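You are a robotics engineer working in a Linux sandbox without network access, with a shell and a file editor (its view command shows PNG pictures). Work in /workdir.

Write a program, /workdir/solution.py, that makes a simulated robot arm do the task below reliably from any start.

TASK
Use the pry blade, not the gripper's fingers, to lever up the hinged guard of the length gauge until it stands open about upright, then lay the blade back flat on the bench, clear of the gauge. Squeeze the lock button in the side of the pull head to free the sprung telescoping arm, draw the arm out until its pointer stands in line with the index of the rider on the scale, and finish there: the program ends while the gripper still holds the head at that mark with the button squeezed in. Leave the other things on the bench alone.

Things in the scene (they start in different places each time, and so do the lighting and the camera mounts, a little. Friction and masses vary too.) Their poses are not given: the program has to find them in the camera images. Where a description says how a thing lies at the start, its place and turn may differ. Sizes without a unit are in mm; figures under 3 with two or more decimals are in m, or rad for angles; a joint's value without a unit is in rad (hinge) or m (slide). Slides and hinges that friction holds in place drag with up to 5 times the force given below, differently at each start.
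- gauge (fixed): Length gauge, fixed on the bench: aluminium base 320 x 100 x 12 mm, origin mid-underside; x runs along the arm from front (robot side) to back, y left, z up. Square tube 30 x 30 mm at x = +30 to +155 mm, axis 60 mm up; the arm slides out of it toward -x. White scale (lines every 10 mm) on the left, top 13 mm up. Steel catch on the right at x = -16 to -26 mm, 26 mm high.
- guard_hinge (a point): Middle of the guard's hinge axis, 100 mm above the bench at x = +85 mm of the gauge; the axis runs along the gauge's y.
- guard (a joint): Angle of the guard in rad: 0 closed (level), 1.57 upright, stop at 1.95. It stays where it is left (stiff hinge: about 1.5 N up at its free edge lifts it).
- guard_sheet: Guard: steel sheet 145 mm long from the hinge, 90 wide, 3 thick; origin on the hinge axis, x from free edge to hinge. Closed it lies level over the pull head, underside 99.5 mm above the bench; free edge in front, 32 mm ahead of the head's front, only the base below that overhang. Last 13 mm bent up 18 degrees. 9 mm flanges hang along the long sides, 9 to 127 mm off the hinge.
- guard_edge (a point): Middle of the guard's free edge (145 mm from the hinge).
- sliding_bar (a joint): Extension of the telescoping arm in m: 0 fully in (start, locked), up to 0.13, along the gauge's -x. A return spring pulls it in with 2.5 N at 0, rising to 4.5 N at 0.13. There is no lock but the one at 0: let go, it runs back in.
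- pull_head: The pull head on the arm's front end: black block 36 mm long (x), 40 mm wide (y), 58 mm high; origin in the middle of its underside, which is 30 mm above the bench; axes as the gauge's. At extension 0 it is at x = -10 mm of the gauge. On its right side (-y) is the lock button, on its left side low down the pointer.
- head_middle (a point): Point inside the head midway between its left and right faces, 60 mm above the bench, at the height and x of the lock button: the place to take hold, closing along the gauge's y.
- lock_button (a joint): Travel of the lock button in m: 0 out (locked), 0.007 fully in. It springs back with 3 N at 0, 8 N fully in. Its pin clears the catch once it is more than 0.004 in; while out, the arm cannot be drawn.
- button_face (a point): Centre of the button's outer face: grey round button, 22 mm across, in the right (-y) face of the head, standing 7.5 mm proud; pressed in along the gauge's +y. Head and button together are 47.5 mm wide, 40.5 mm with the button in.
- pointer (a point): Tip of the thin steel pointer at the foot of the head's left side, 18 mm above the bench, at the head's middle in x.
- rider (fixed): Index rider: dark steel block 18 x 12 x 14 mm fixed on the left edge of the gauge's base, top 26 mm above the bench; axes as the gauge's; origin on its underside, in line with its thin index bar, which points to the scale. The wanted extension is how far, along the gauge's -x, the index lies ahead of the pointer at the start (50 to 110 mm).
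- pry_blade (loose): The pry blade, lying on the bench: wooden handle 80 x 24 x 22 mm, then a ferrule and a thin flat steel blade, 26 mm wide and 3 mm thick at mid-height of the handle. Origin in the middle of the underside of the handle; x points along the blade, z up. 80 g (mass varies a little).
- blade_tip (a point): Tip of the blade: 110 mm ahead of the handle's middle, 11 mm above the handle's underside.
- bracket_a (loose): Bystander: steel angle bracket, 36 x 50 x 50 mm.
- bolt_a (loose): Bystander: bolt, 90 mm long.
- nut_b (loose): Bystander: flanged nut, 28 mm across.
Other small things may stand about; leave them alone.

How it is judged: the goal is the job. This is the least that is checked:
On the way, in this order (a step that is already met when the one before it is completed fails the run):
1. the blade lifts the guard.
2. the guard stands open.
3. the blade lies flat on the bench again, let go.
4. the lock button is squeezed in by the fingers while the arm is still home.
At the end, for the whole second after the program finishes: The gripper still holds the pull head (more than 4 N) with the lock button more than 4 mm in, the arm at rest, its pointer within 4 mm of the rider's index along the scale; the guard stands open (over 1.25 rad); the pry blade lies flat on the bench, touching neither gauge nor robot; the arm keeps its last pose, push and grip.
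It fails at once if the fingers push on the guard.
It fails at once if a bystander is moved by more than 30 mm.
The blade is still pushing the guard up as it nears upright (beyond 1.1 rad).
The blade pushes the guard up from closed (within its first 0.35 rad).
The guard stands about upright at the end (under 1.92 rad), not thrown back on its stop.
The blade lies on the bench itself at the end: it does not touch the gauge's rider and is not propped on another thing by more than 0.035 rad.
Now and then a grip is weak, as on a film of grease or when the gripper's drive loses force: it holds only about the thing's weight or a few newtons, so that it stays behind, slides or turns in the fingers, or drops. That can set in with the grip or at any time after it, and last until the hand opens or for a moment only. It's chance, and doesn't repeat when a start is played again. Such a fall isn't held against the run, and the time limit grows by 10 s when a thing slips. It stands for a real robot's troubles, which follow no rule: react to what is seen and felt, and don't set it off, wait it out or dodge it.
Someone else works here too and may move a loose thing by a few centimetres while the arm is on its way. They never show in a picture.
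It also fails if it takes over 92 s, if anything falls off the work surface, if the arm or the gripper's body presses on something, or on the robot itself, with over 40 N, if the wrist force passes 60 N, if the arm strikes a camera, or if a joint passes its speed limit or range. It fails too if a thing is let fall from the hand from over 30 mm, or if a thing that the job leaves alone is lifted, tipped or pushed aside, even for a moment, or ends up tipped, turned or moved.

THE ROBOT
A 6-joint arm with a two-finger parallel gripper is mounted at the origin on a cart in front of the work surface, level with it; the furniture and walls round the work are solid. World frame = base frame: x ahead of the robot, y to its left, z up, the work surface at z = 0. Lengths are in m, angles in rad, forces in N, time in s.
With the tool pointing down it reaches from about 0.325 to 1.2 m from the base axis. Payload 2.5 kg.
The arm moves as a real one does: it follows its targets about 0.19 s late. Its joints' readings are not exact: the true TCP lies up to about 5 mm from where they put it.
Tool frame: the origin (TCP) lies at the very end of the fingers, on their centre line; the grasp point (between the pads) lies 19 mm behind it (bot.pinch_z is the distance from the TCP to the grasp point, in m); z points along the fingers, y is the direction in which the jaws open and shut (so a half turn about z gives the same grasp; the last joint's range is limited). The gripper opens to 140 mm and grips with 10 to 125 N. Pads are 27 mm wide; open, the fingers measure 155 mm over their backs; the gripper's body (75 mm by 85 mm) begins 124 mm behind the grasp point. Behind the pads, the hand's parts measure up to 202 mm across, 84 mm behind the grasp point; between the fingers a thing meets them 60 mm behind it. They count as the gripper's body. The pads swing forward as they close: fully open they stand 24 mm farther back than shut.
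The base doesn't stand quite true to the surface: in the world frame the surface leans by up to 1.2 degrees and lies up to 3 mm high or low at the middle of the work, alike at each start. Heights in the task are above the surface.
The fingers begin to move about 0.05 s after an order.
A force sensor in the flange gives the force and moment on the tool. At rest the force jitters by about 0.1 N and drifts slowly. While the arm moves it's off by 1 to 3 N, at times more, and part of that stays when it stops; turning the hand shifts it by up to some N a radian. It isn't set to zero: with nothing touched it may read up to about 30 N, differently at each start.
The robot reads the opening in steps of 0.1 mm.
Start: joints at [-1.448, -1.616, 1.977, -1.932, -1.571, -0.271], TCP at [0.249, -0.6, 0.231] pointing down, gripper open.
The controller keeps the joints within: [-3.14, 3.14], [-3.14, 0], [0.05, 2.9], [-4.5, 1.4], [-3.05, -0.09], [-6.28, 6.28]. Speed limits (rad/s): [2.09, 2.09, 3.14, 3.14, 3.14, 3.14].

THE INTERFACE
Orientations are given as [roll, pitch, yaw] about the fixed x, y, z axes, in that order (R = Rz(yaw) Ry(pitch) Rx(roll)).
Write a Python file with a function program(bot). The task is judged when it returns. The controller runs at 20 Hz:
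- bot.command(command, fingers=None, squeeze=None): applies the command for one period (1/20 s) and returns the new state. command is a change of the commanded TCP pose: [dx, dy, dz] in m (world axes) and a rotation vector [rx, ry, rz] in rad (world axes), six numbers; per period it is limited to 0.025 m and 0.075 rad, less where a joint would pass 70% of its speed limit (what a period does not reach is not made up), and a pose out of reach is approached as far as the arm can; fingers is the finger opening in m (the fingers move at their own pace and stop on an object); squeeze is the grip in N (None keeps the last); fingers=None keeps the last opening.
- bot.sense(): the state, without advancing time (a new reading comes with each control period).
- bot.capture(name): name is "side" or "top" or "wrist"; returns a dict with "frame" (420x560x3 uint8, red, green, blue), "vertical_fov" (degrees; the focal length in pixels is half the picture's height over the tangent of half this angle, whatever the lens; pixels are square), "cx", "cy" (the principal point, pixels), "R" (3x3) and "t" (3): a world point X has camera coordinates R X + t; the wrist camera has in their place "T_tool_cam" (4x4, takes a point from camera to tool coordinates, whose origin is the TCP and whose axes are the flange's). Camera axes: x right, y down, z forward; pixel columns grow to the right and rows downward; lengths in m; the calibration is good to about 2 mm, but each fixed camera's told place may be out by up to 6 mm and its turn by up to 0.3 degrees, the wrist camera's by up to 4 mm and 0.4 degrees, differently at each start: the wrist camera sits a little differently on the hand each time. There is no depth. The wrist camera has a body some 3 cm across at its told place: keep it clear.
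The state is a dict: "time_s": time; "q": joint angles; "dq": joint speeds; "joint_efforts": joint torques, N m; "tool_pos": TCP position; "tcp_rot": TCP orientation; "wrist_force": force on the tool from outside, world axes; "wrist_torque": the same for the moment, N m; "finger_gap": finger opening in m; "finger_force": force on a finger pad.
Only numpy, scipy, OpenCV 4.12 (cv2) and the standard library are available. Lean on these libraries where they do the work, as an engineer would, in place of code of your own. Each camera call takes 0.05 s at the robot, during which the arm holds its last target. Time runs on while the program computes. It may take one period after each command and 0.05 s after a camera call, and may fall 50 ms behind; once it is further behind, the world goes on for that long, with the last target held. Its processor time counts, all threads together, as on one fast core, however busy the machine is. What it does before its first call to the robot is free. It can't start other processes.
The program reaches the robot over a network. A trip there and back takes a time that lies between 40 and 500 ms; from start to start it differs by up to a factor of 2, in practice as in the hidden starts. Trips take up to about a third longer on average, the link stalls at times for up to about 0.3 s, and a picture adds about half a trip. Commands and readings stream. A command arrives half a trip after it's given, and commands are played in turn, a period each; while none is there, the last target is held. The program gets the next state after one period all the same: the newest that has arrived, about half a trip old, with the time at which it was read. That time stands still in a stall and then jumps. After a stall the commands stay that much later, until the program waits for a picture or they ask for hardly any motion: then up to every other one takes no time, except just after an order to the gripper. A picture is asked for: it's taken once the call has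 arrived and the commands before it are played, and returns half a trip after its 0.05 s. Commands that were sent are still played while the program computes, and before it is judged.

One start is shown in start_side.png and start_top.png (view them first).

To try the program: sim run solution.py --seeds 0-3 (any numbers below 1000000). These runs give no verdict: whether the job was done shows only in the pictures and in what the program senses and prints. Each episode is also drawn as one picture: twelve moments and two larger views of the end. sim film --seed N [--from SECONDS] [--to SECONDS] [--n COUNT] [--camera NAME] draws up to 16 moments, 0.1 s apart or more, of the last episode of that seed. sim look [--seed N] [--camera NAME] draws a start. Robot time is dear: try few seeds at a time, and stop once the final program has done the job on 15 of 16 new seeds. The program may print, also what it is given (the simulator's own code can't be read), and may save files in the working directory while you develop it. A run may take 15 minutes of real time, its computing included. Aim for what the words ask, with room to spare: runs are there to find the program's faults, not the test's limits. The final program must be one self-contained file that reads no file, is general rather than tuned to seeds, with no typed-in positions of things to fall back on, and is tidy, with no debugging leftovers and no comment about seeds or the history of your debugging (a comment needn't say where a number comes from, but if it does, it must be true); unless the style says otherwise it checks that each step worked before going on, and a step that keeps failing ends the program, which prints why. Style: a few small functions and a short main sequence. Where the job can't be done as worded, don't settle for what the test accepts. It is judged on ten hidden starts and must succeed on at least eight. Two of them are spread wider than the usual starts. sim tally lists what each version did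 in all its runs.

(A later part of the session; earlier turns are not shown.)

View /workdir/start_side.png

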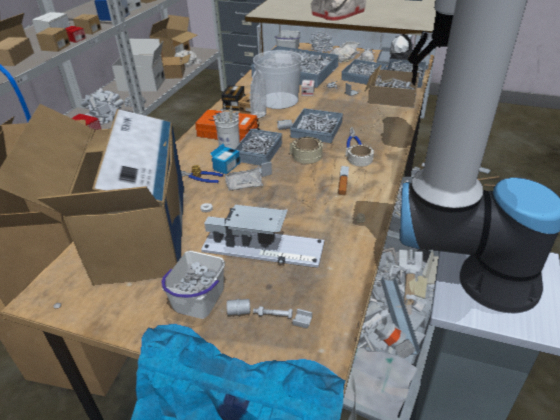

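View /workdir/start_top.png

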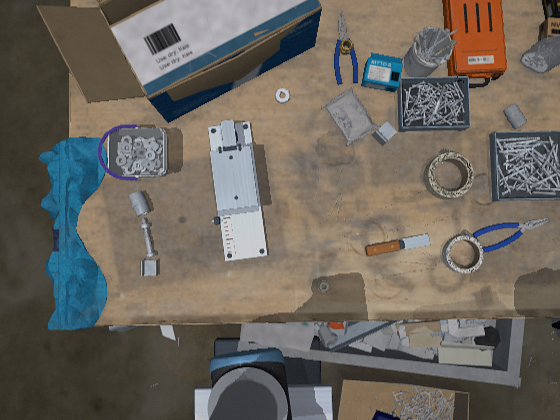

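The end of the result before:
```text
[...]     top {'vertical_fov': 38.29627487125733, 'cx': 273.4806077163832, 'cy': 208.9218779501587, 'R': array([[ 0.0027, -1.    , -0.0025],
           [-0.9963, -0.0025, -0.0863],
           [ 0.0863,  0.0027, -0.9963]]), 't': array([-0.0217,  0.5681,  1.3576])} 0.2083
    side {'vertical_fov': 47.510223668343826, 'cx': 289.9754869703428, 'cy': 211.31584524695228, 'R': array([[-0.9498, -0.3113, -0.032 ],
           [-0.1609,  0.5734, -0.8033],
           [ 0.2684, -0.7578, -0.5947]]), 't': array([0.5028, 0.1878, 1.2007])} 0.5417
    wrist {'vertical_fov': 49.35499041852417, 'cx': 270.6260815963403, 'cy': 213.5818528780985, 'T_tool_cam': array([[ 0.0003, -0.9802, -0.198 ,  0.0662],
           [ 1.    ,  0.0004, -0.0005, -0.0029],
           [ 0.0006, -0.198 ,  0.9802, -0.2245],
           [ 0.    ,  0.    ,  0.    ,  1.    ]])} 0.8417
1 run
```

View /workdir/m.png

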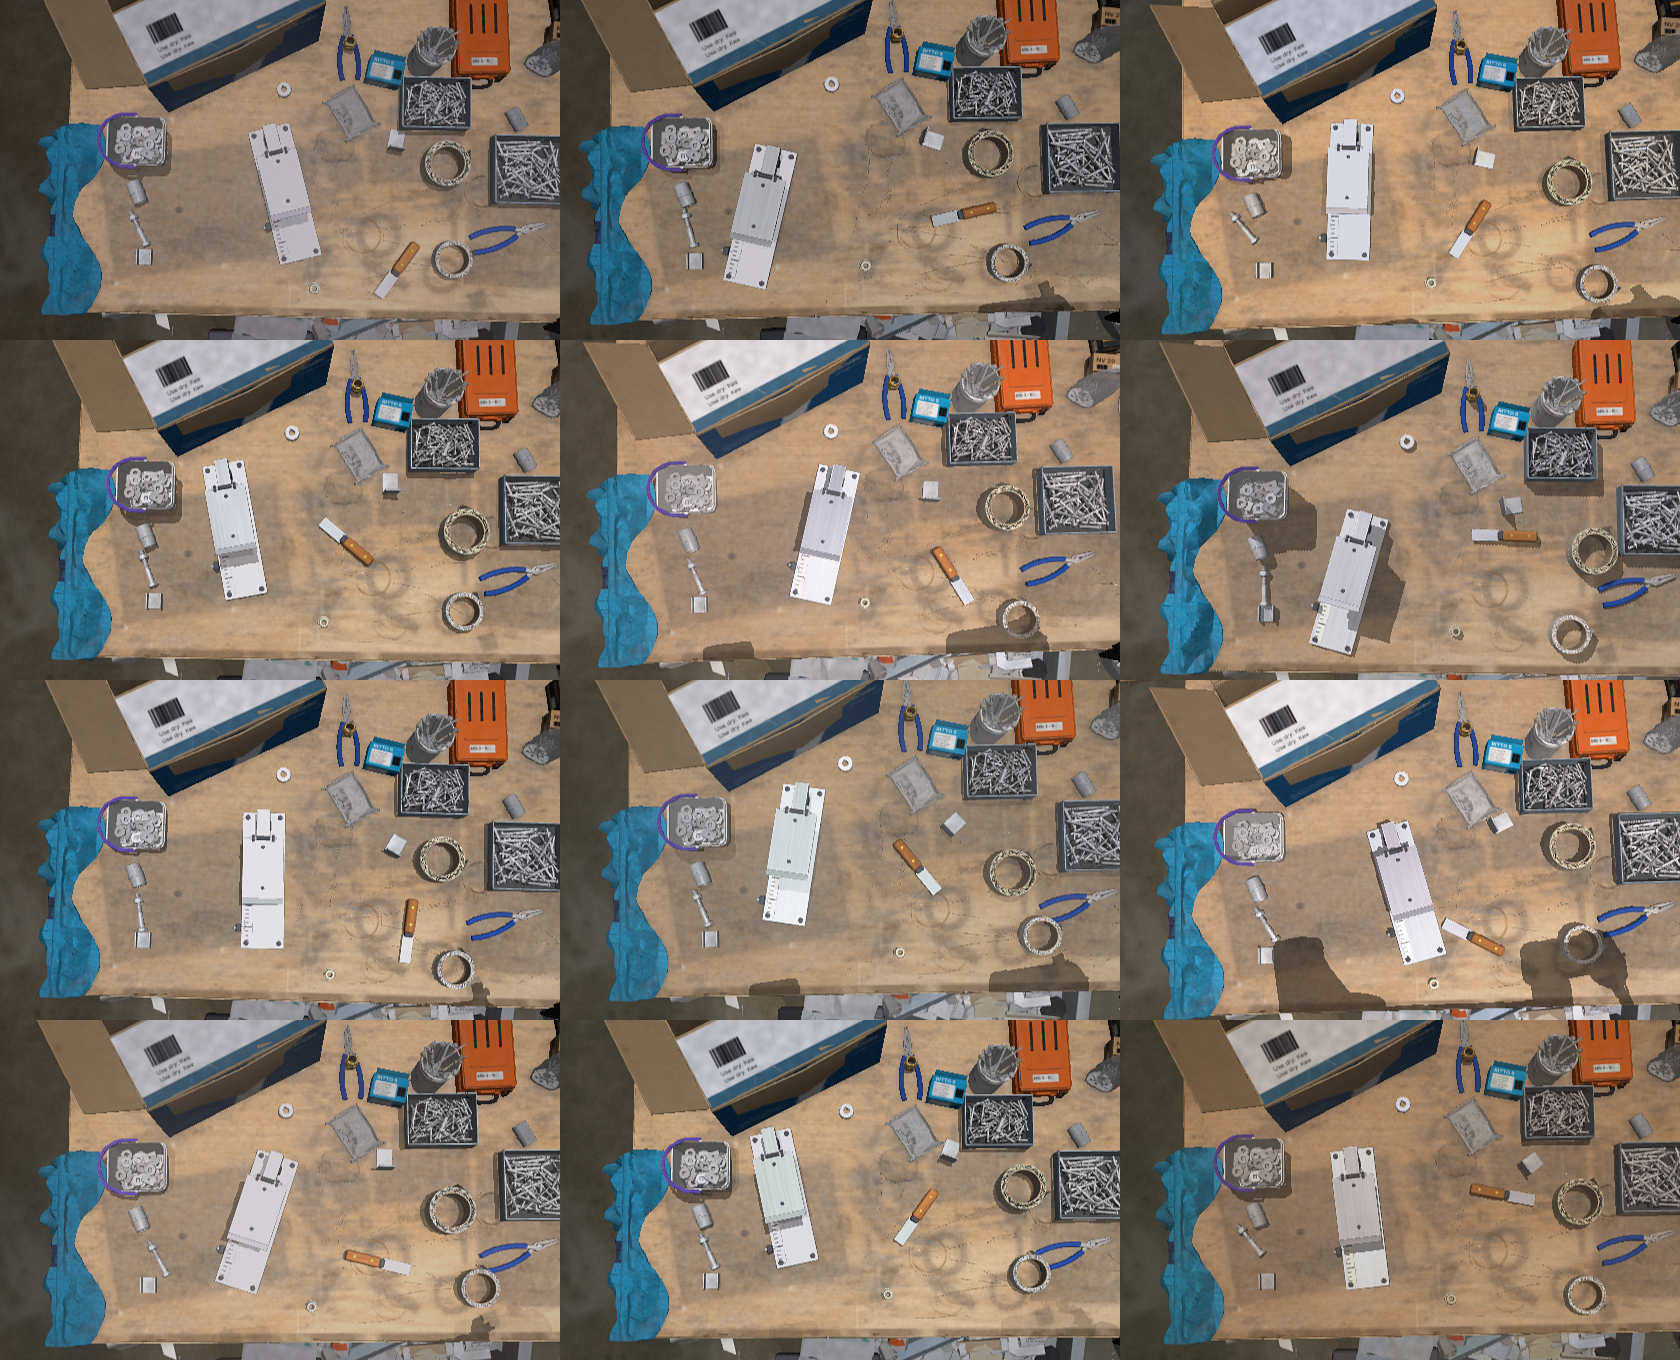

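```bash
cd /workdir; cat > t0.py <<'E'
import cv2,numpy as np,pickle
s,o=pickle.load(open('d/p0.pk','rb'))
rows=[]
for i in (1,9,14,17):
    im=cv2.imread(f'pics/look_{i}.png') if i>1 else o['top']['frame'][...,::-1].copy()
    f=cv2.GaussianBlur(im,(0,0),0.7).astype(np.float32)+4
    w=np.log(f[...,2]/f[...,0]); g=np.log(f[...,2]/f[...,1])
    v=lambda a:cv2.applyColorMap(np.clip(a*255,0,255).astype(np.uint8),cv2.COLORMAP_JET)
    rows.append(np.hstack([im,v(w/1.5),v(g/0.75)])[60:340])
cv2.imwrite('m.png',np.vstack(rows))
E
python3 t0.py
cat > p1.py <<'E'
import numpy as np, pickle
from scipy.spatial.transform import Rotation as Rot
def program(bot):
    np.set_printoptions(precision=4,suppress=True)
    s=bot.sense(); P=[s['tool_pos'].copy(),s['tcp_rot'][2]]; out=[]
    def move(p,yaw,v=0.35,**k):
        d=np.array(p)-P[0]; a=yaw-P[1]
        n=int(max(np.linalg.norm(d)/v,abs(a)/1.3,0.3)*20*1.57)+1
        u=np.diff((1-np.cos(np.linspace(0,np.pi,n+1)))/2)
        for w in u: bot.command([*(d*w),0,0,a*w],**k)
        P[:]=[np.array(p),yaw]
        for i in range(16):
            s=bot.command([0]*6)
            if len(out)==0: print(s['time_s'],s['tool_pos']-p,s['wrist_force'])
    def snap():
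        c=bot.capture('wrist'); s=bot.sense(); out.append((c,s)); print(s['time_s'],s['tool_pos'],s['tcp_rot'],s['finger_gap'],s['wrist_force'],s['q'])
    move([0.57,-0.26,0.15],-1.57);snap()
    move([0.6,-0.24,0.07],-1.57,fingers=0.06);snap()
    move([0.6,-0.24,0.2],-1.57,fingers=0.14)
    move([0.58,0.10,0.22],-0.35);snap()
    move([0.52,0.13,0.15],-0.35);snap()
    move([0.60,0.07,0.2],-1.92);snap()
    move([0.58,0.11,0.15],-3.49);snap()
    move([0.58,0.11,0.15],-3.49,fingers=0.04);move([0.58,0.11,0.15],-3.49);snap()
    move([0.58,0.11,0.15],-3.49,fingers=0.0);snap()
    pickle.dump(out,open('d/p1.pk','wb'))
E
sim run p1.py --seeds 0; python3 -c "
import cv2,numpy as np,pickle
I=[c['frame'][...,::-1] for c,s in pickle.load(open('d/p1.pk','rb'))];I+=[I[0]*0]
cv2.imwrite('m2.png',np.vstack([np.hstack(I[k:k+3]) for k in (0,3,6)]))"
```

View /workdir/m.png

View /workdir/m2.png

```text
seed 0: ran (22.33 s)
  peaks (forces smoothed over 0.04 s; joint_speed as a share of its limit): {'wrist_N': 1.82, 'joint_speed': 0.42}
  printed:
    2.125 [-0.0178 -0.0194  0.0046] [ 11.4236  15.4958 -28.4838]
    2.175 [-0.0132 -0.0144  0.0034] [ 11.6637  15.5563 -27.8586]
    2.2167 [-0.01   -0.0109  0.0026] [ 10.8895  15.0125 -28.123 ]
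    2.275 [-0.0063 -0.0069  0.0016] [ 11.484   15.9349 -27.374 ]
    2.325 [-0.0041 -0.0044  0.001 ] [ 12.5331  15.0495 -27.9221]
    2.375 [-0.0026 -0.0028  0.0006] [ 11.5934  14.6753 -28.3848]
    2.425 [-0.0016 -0.0017  0.0004] [ 11.7971  15.0624 -28.0263]
    2.475 [-0.001  -0.001   0.0002] [ 11.9365  14.8197 -28.1728]
    2.525 [-0.0006 -0.0006  0.0001] [ 12.015   14.4439 -27.826 ]
    2.575 [-0.0004 -0.0004  0.0001] [ 12.4059  14.4298 -27.6839]
    2.6167 [-0.0002 -0.0002  0.0001] [ 12.4805  14.7632 -27.8394]
    2.6667 [-0.0001 -0.0001  0.    ] [ 12.3366  14.662  -27.8229]
    2.725 [-0.0001 -0.0001  0.    ] [ 12.174   14.6258 -28.3599]
    2.775 [-0. -0.  0.] [ 12.3153  14.3087 -28.19  ]
    2.825 [-0. -0.  0.] [ 12.2997  14.4971 -27.9638]
    2.875 [-0. -0.  0.] [ 12.3171  14.4461 -28.1686]
    3.175 [ 0.57 -0.26  0.15] [ 3.1416 -0.     -1.57  ] 0.13999999999999999 [ 12.2942  14.5337 -28.0758] [-0.7094 -1.5934  2.1128 -2.0902 -1.5708  0.8606]
    4.7833 [ 0.6  -0.24  0.07] [ 3.1416  0.     -1.57  ] 0.060032 [ 12.1301  15.0154 -28.0604] [-0.6531 -1.4733  2.1569 -2.2545 -1.5708  0.9169]
    8.825 [0.58 0.1  0.22] [ 3.1416 -0.     -0.35  ] 0.13999999999999999 [ -0.1557  13.893  -27.0125] [-0.1294 -1.718   2.0889 -1.9417 -1.5708  0.2206]
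    10.425 [0.52 0.13 0.15] [ 3.1416  0.     -0.35  ] 0.13999999999999999 [  0.8983  13.9611 -26.429 ] [-0.0856 -1.7589  2.257  -2.0688 -1.5708  0.2644]
    13.45 [0.6  0.07 0.2 ] [-3.1416 -0.     -1.92  ] 0.13999999999999999 [ 14.7933  12.8986 -27.4925] [-0.176  -1.6755  2.0905 -1.9858 -1.5708  1.744 ]
    16.4 [0.58 0.11 0.15] [ 3.1416 -0.      2.7932] 0.13999999999999999 [ 12.7231  -1.526  -27.6552] [-0.1118 -1.657   2.1722 -2.0859 -1.5708  3.3782]
    19.375 [0.58 0.11 0.15] [ 3.1416 -0.      2.7932] 0.039984 [ 12.7129  -1.476  -27.7454] [-0.1118 -1.657   2.1721 -2.0859 -1.5708  3.3782]
    20.9583 [0.58 0.11 0.15] [ 3.1416 -0.      2.7932] 0.0 [ 13.2136  -1.472  -27.4543] [-0.1118 -1.657   2.1721 -2.0859 -1.5708  3.3782]
seed 0 drawn, picture: /workdir/pics/film_2_0.png
1 run
```

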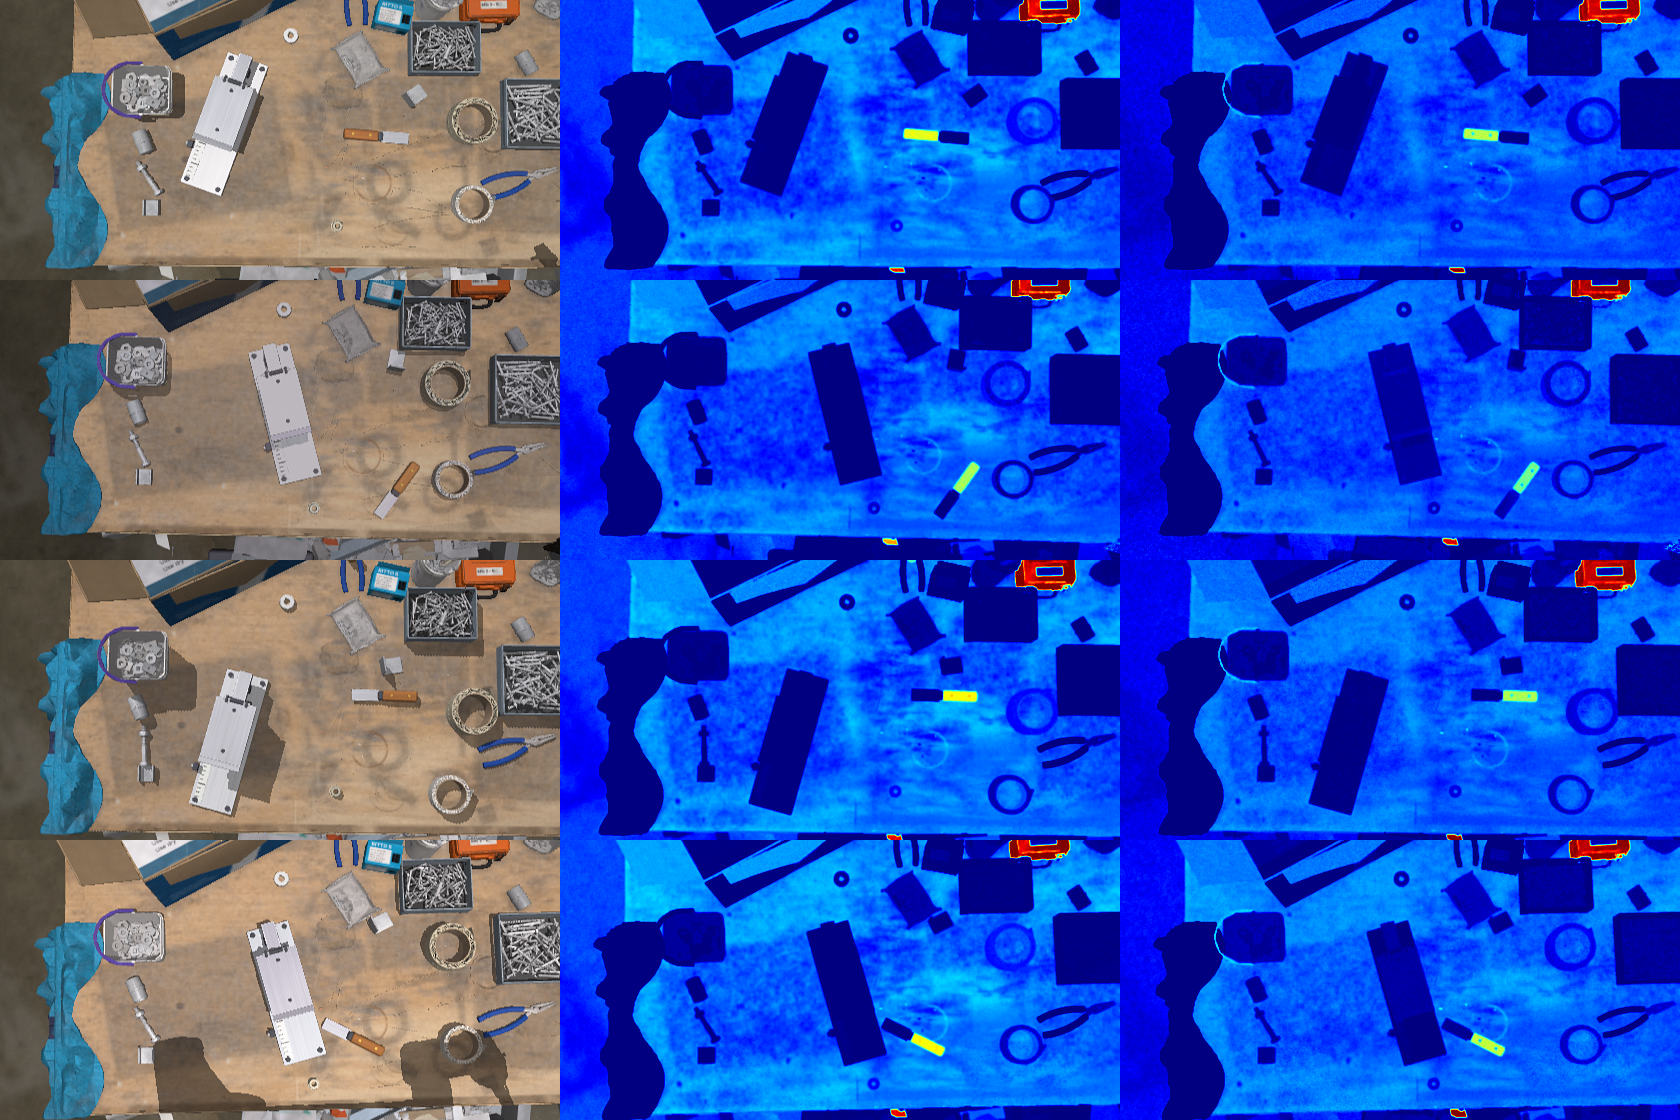

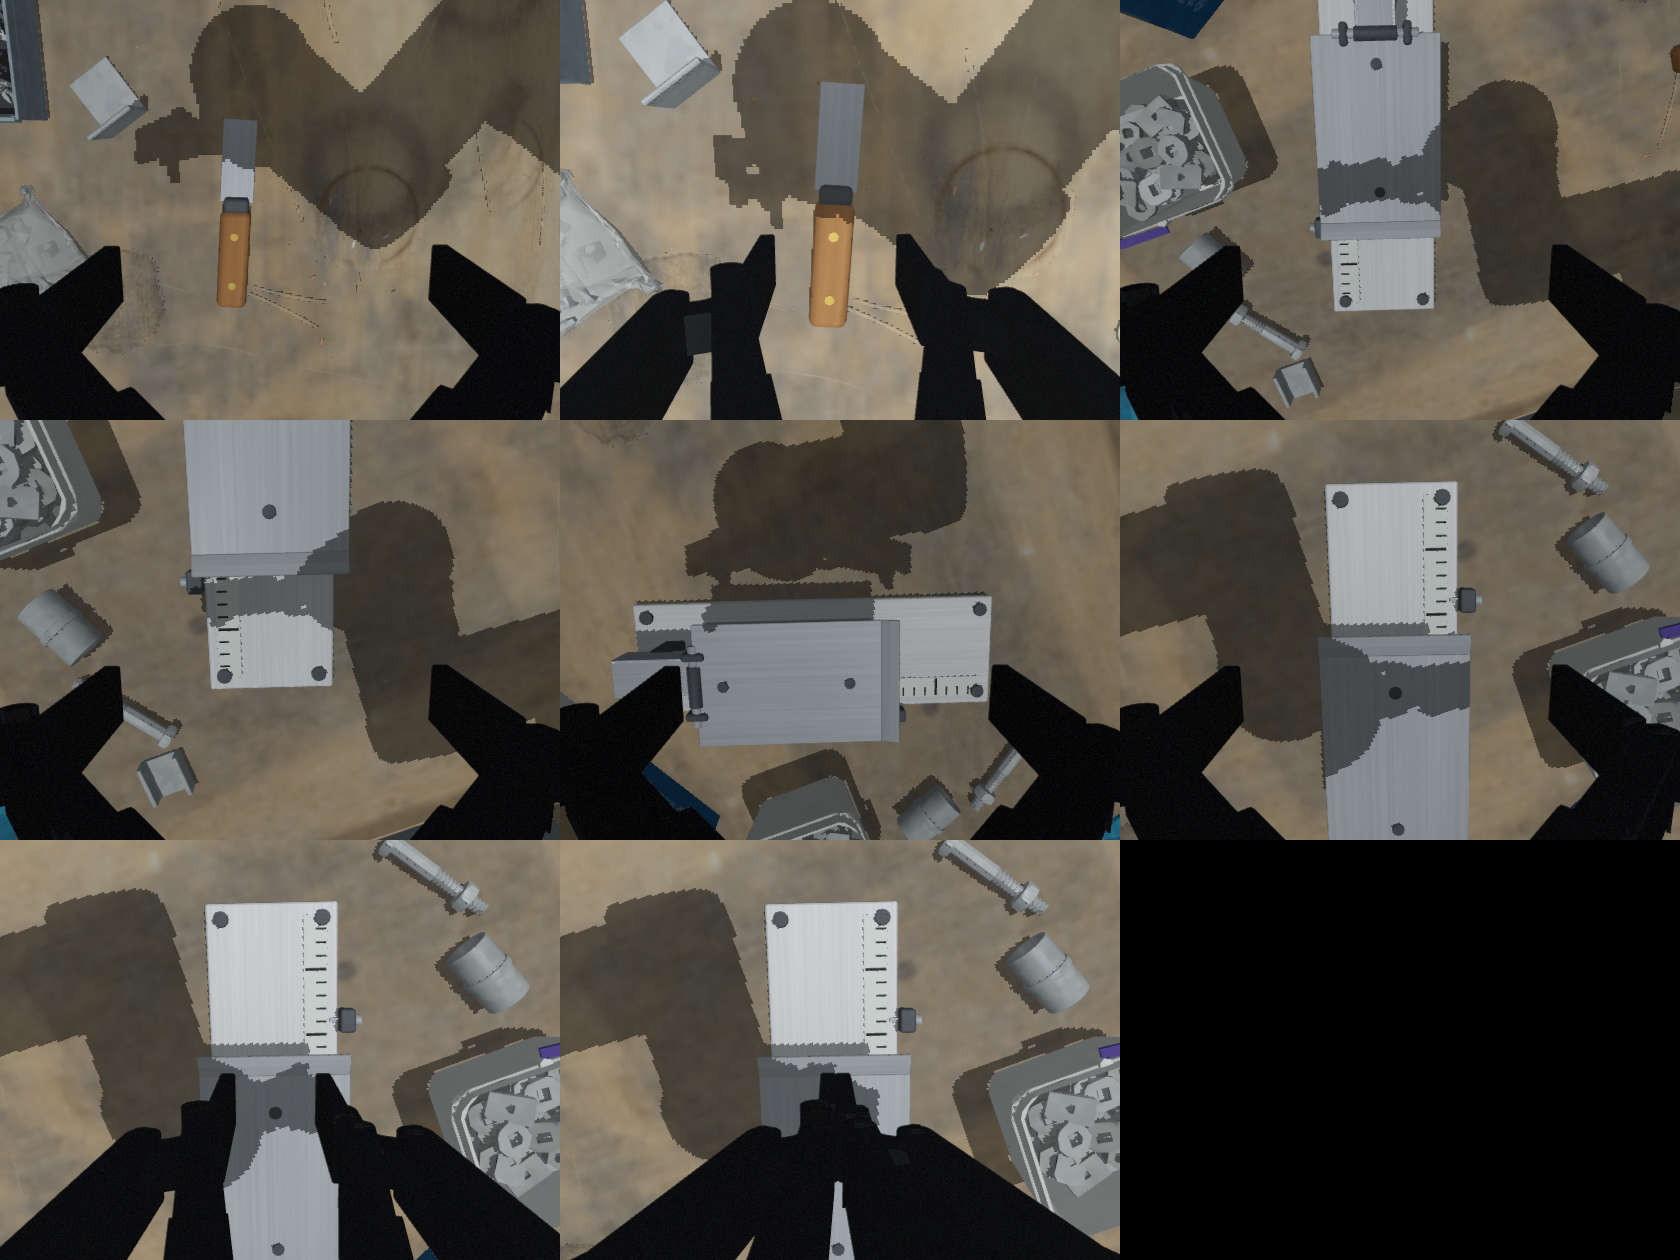

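```bash
cd /workdir; cat > v0.py <<'E'
import cv2,numpy as np,pickle,itertools
from scipy.spatial.transform import Rotation as Rot
from scipy.optimize import least_squares
from scipy.ndimage import map_coordinates
np.set_printoptions(precision=4,suppress=True,linewidth=160)
def pose(p):
    T=np.eye(4);T[:3,:3]=Rot.from_euler('xyz',p[3:6]).as_matrix();T[:3,3]=p[:3];return T
def ap(T,X): return np.asarray(X)@T[:3,:3].T+T[:3,3]
def box(x,y,z): return np.array(list(itertools.product(x,y,z)))/1000
class V:
    def __init__(s,c,st):
        s.im=c['frame'];s.f=210/np.tan(np.radians(c['vertical_fov'])/2);s.c=np.array([c['cx'],c['cy']])
        s.tool=pose([*st['tool_pos'],*st['tcp_rot']]);s.m=c['T_tool_cam']
        f=cv2.GaussianBlur(s.im.astype(np.float32),(0,0),0.7)+4
        s.w=np.log(f[...,0]/f[...,2]); s.dark=cv2.dilate((f.max(2)<32).astype(np.uint8),np.ones((7,7)))
    def pr(s,X,cal=np.zeros(8)):
        P=ap(np.linalg.inv(s.tool@s.m@pose(cal)),X);n=P[:,:2]/P[:,2:]
        return n*(1+cal[6]*(n**2).sum(1,keepdims=True))*s.f*(1+cal[7])+s.c
G=[box((-160,160),(-50,50),(0,12)),box((-47,82),(-45,45),(91,102.5)),box((-60,-47),(-45,45),(102,104)),box((30,155),(-15,15),(45,75))]
def edges(v,parts,T,reach,cal):
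    hull=[];out=[]
    for b in parts:
        u=v.pr(ap(T,b),cal).astype(np.float32);i=cv2.convexHull(u,returnPoints=False)[:,0];hull.append((b[i],u[i]))
    for k,(b,u) in enumerate(hull):
        for i in range(len(b)):
            d=u[i]-u[i-1];L=np.linalg.norm(d)
            if L<12: continue
            n=np.array([d[1],-d[0]])/L
            for t in np.arange(4,L-3,4)/L:
                X=b[i-1]+t*(b[i]-b[i-1]);p=v.pr(ap(T,X[None]),cal)[0]
                if any(cv2.pointPolygonTest(h[1],tuple(map(float,p)),True)>-3 for j,h in enumerate(hull) if j!=k):continue
                s=np.arange(-reach,reach+.1,.25);q=(p+s[:,None]*n).T[::-1]
                if map_coordinates(v.dark,q,order=0,cval=1).any():continue
                pr=map_coordinates(v.w,q,order=1);g=pr[8:]-pr[:-8];j=g.argmax()
                if g[j]>0.08: out.append([*X,*(p+s[j+4]*n),*n])
    return np.array(out)
if __name__=='__main__':
    D=[V(*d) for d in pickle.load(open('d/p1.pk','rb'))]
    vs=D[2:6]
    for free in ([0,1,2,5],list(range(6)),[*range(8),9,10,11],[*range(8),9,10,11,12,13]):
        x=np.zeros(14);x[:6]=[0.627,0.09,0,0,0,-0.34]
        for reach in (16,8,4,4):
            E=[edges(v,G,pose(x),reach,x[6:]) for v in vs]
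            def res(y):
                z=x.copy();z[free]=y
                return np.concatenate([((v.pr(ap(pose(z),e[:,:3]),z[6:])-e[:,3:5])*e[:,5:]).sum(1) for v,e in zip(vs,E)])
            r=least_squares(res,x[free],loss='soft_l1',f_scale=.5,x_scale=0.01);x[free]=r.x
        print(x,np.median(abs(r.fun)),np.median(r.fun),len(r.fun))
    I=[]
    for v,e in zip(vs,E):
        im=cv2.resize(v.im[...,::-1],None,fx=2,fy=2,interpolation=cv2.INTER_CUBIC)
        for p,q in zip(v.pr(ap(pose(x),e[:,:3]),x[6:]),e[:,3:5]):
            cv2.circle(im,tuple((p*2+1).astype(int)),1,(0,255,0));cv2.circle(im,tuple((q*2+1).astype(int)),1,(0,0,255))
        I.append(im[:700,100:950])
    cv2.imwrite('m.png',np.vstack([np.hstack(I[:2]),np.hstack(I[2:])]))
    z=lambda i,x,y:cv2.resize(D[i].im[y-40:y+40,x-40:x+40,::-1],None,fx=6,fy=6,interpolation=0)
    cv2.imwrite('m2.png',np.vstack([np.hstack([z(5,335,180),z(0,110,270),z(0,440,270)]),np.hstack([z(1,272,215),z(1,205,260),z(7,275,255)])]))
    print(D[0].im[260:264,100:104].reshape(-1,3))
E
python3 v0.py
```

View /workdir/m.png

View /workdir/m2.png

```text
[ 0.6273  0.0957  0.011   0.      0.     -0.3275  0.      0.      0.      0.      0.      0.      0.      0.    ] 1.514381839541269 0.443879157647073 709
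[ 0.6279  0.0969  0.0104  0.0173 -0.0181 -0.3266  0.      0.      0.      0.      0.      0.      0.      0.    ] 0.8025005928970282 -0.006234292655209206 697
[ 0.626   0.095   0.0089  0.0118 -0.0229 -0.3392  0.0002 -0.0017  0.      0.0013  0.0034  0.0144  0.      0.    ] 0.2474147749851283 0.0008618425854745188 737
[ 0.626   0.095   0.0095  0.0119 -0.0232 -0.3389  0.0002 -0.0015  0.      0.0016  0.0036  0.0141 -0.0091 -0.0008] 0.2494568056777158 -0.0018063279832792119 738
[[15 13 17]
 [11 10 16]
 [10  8 14]
 [11  9 13]
 [ 7  9 10]
 [ 6  9  9]
 [ 5  7 10]
 [ 4  7  6]
 [ 8  7  9]
 [ 1  5 10]
 [10 13 13]
 [11 12 10]
 [13 13 15]
 [10 10 14]
 [ 5  6  7]
 [11 12 12]]
```

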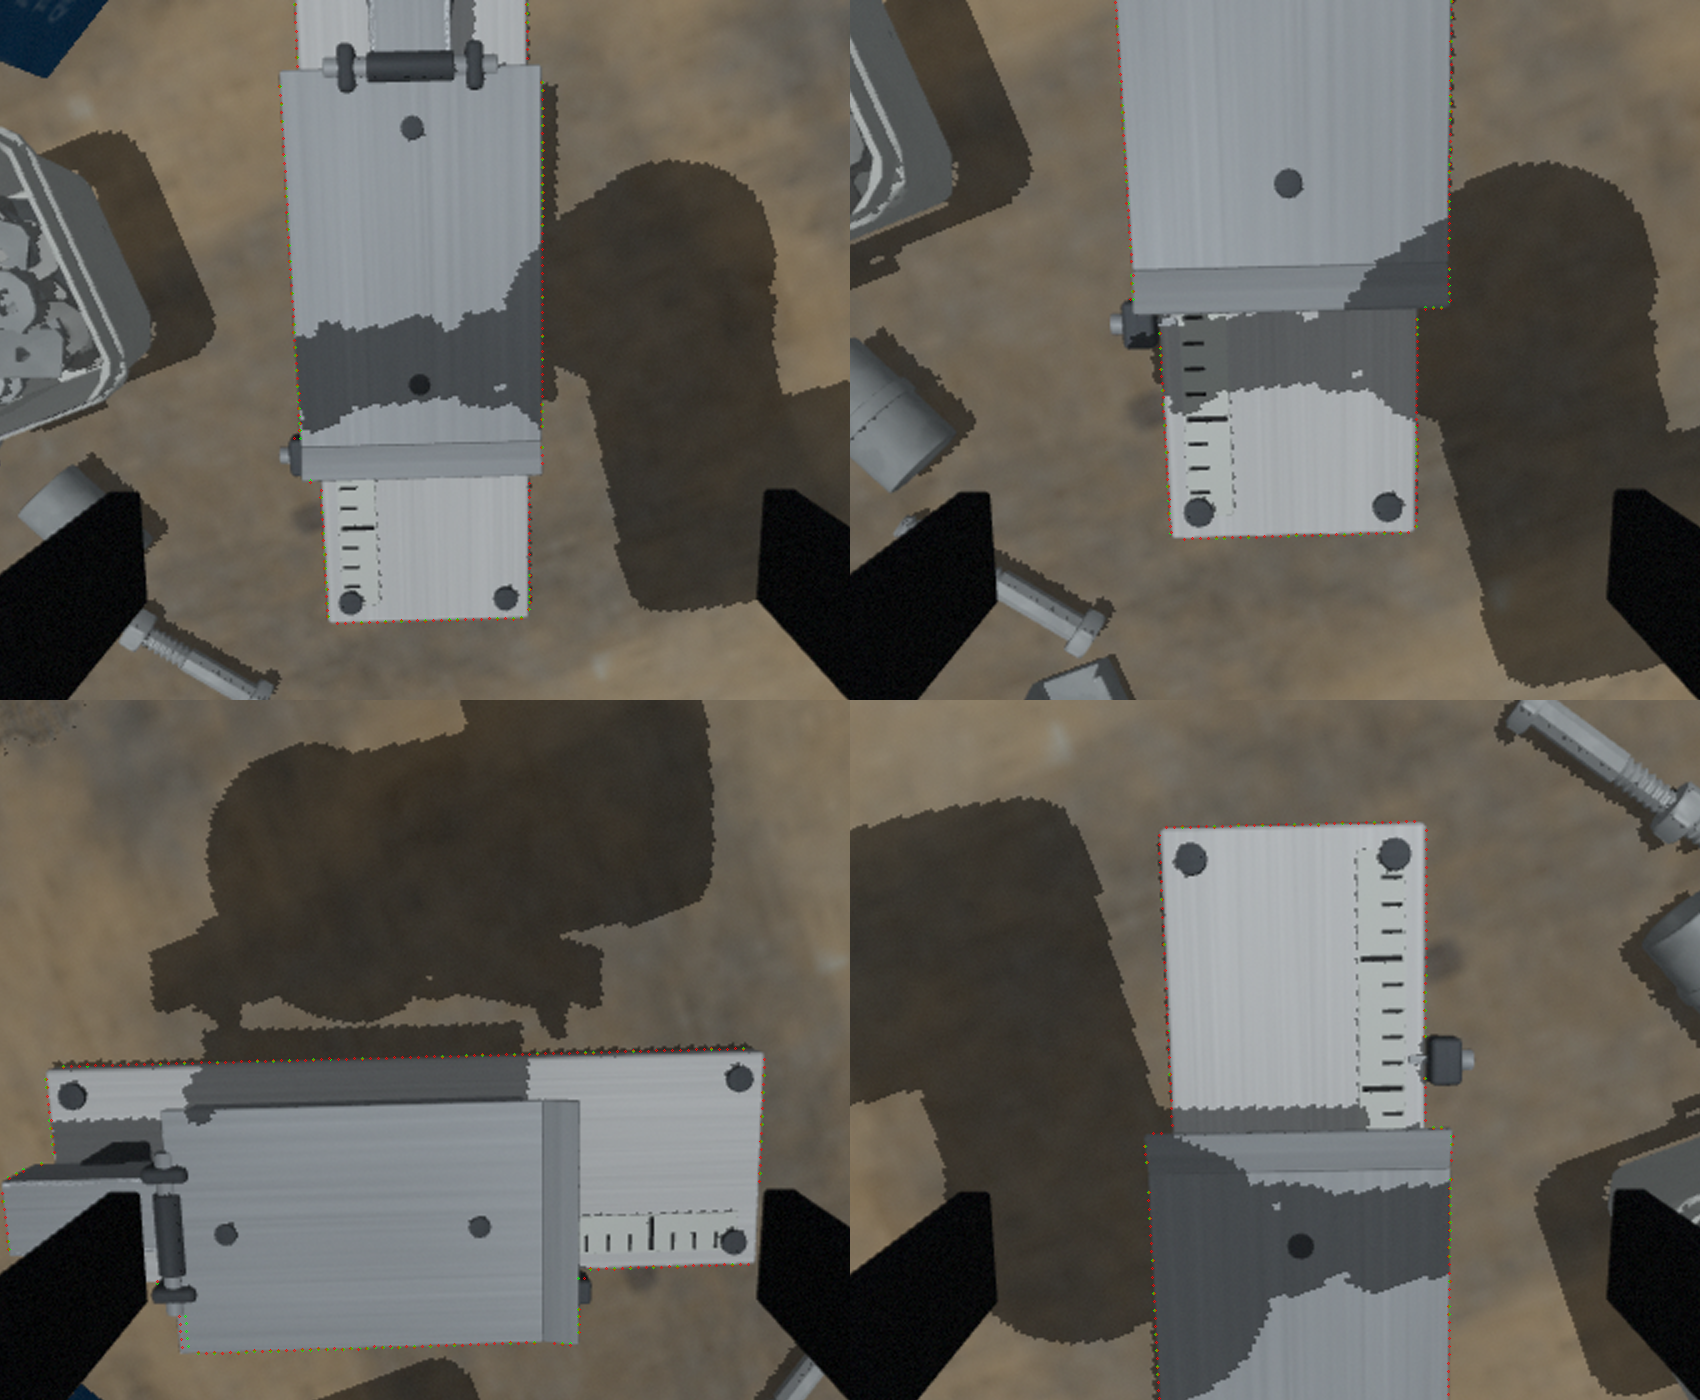

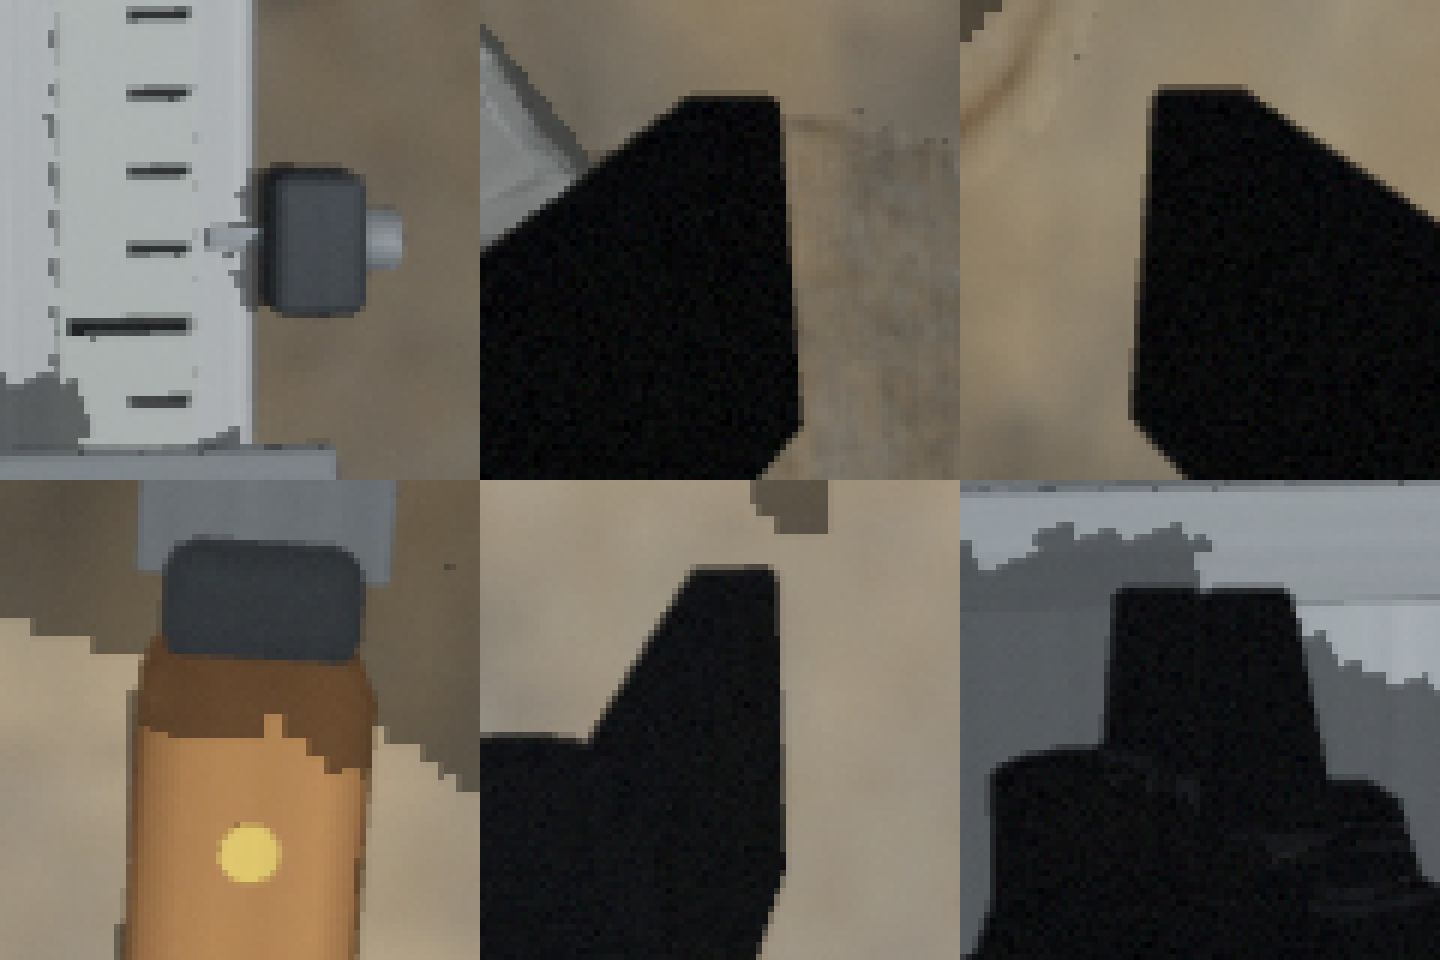

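```bash
cd /workdir; cat > p2.py <<'E'
import numpy as np, pickle
def program(bot):
    np.set_printoptions(precision=4,suppress=True)
    s=bot.sense(); P=[s['tool_pos'].copy(),s['tcp_rot'][2]]; out=[]
    def move(p,yaw,v=0.35,**k):
        d=np.array(p)-P[0]; a=yaw-P[1]
        n=int(max(np.linalg.norm(d)/v,abs(a)/1.3,0.3)*20*1.57)+1
        u=np.diff((1-np.cos(np.linspace(0,np.pi,n+1)))/2)
        for w in u: bot.command([*(d*w),0,0,a*w],**k)
        P[:]=[np.array(p),yaw]
        for i in range(14): s=bot.command([0]*6)
    def snap():
        c=bot.capture('wrist'); s=bot.sense(); out.append((c,s)); print(s['time_s'],s['tool_pos'],s['finger_gap'],s['finger_force'],s['wrist_force'],s['wrist_torque'])
    def touch(x,y):
        move([x,y,0.1],P[1],fingers=0.0);move([x,y,0.018],P[1]);f0=bot.sense()['wrist_force'][2];L=[]
        for i in range(120):
            s=bot.command([0,0,-0.00025,0,0,0]);P[0][2]-=0.00025;L.append((P[0][2]*1e3,s['tool_pos'][2]*1e3,s['wrist_force'][2]-f0))
            if L[-1][2]>4:break
        for i in range(10):
            s=bot.command([0]*6);L.append((P[0][2]*1e3,s['tool_pos'][2]*1e3,s['wrist_force'][2]-f0))
        print(x,y,np.round(L[-14:],2).T)
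        move([x,y,0.1],P[1]); return L[-12][1]/1e3
    move([0.57,-0.26,0.15],-1.57);snap()
    touch(0.45,-0.26);z=touch(0.65,-0.2);touch(0.48,0.0)
    move([0.6,-0.24,0.07],-1.57,fingers=0.06);snap()
    move([0.602,-0.24,z+0.02],-1.61);move([0.602,-0.24,z+0.003],-1.61,v=0.05);snap()
    for i in range(20):
        s=bot.command([0]*6,fingers=0,squeeze=100);print(round(s['finger_gap'],4),round(s['finger_force']),end=';')
    snap()
    move([0.602,-0.24,0.02],-1.61,v=.05);snap()
    move([0.602,-0.24,0.02],-1.61,squeeze=10);snap()
    move([0.602,-0.24,z+0.004],-1.61,v=0.05);move([0.602,-0.24,z+0.004],-1.61,fingers=0.06);snap()
    pickle.dump(out,open('d/p2.pk','wb'))
E
sim run p2.py --seeds 0; python3 -c "
import cv2,numpy as np,pickle
I=[c['frame'][...,::-1] for c,s in pickle.load(open('d/p2.pk','rb'))][1:]
cv2.imwrite('m2.png',np.vstack([np.hstack(I[k:k+3]) for k in (0,3)]))"
sed -i 's/f=cv2.GaussianBlur(s.im.astype(np.float32),(0,0),0.7)+4/f=s.im.astype(np.float32)+4/; s/s.w=np.log(f\[...,0\]\/f\[...,2\])/s.w=cv2.GaussianBlur(np.log(f[...,0]\/f[...,2]),(0,0),0.7)/' v0.py; python3 - <<'E'
exec(open('v0.py').read().split("    I=[]")[0])
for v,g in zip(D,(140,60,140,140,140,140,40)):
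    m=v.im.max(2)<35; r=[]
    for sgn in (-1,1):
        p=v.pr(ap(v.tool,[[0.0135,sgn*g/2000,{140:-.024,60:-.004,40:-.002}[g]]]))[0]
        u,w=p.round().astype(int)
        r.append((p,u-sgn*(m[w+14:w+20,u-12:u+13].sum(1).mean()-12.5), w+12.5-m[w-12:w+13,u+sgn*8-2:u+sgn*8+3].sum(0).mean()))
    print(r)
E
```

View /workdir/m2.png

```text
seed 0: stopped at 9.40 s: the force at the wrist passed 60 N (9.4 s)
  peaks (forces smoothed over 0.04 s; joint_speed as a share of its limit): {'wrist_N': 60.94, 'joint_speed': 0.27}
  printed:
    3.0833 [ 0.57 -0.26  0.15] 0.13999999999999999 0.0 [ 12.419   14.3501 -28.072 ] [ 0.5931 -0.1698  0.167 ]
seed 0 drawn, picture: /workdir/pics/film_3_0.png
1 run
[ 0.6274  0.0957  0.0106  0.      0.     -0.3281  0.      0.      0.      0.      0.      0.      0.      0.    ] 1.4796779796011443 0.45266148541873796 705
[ 0.6281  0.097   0.0101  0.0182 -0.0183 -0.326   0.      0.      0.      0.      0.      0.      0.      0.    ] 0.7562340288383111 -0.0011512647778675836 698
[ 0.6261  0.0951  0.0085  0.0116 -0.0239 -0.3382  0.0002 -0.0015  0.      0.0021  0.0035  0.0132  0.      0.    ] 0.24630938585202927 0.00337575399243763 734
[ 0.626   0.095   0.0099  0.0115 -0.0233 -0.3385  0.0001 -0.0011  0.      0.0025  0.0036  0.0135 -0.0042 -0.0037] 0.24935597455911884 0.005365199034877841 734
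[(array([122.7393, 239.8827]), np.float64(119.66666666666667), np.float64(245.5)), (array([431.8397, 240.0188]), np.float64(431.5), np.float64(244.5))]
[(array([216.2104, 229.6579]), np.float64(214.16666666666666), np.float64(234.5)), (array([337.222 , 229.7099]), np.float64(336.5), np.float64(233.9))]
[(array([122.7393, 239.8827]), np.float64(120.5), np.float64(245.5)), (array([431.8397, 240.0188]), np.float64(430.5), np.float64(244.5))]
[(array([122.7393, 239.8827]), np.float64(120.0), np.float64(245.5)), (array([431.8397, 240.0188]), np.float64(430.5), np.float64(244.1))]
[(array([122.7393, 239.8827]), np.float64(119.5), np.float64(243.7)), (array([431.8397, 240.0188]), np.float64(431.1666666666667), np.float64(244.5))]
[(array([122.7393, 239.8827]), np.float64(120.5), np.float64(245.5)), (array([431.8397, 240.0188]), np.float64(430.6666666666667), np.float64(244.5))]
[(array([236.6728, 228.7369]), np.float64(234.5), np.float64(233.5)), (array([316.6553, 228.7712]), np.float64(315.5), np.float64(233.5))]
Traceback (most recent call last):
  File "<string>", line 3, in <module>
    I=[c['frame'][...,::-1] for c,s in pickle.load(open('d/p2.pk','rb'))][1:]
                                                   ~~~~^^^^^^^^^^^^^^^^
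FileNotFoundError: [Errno 2] No such file or directory: 'd/p2.pk'
```

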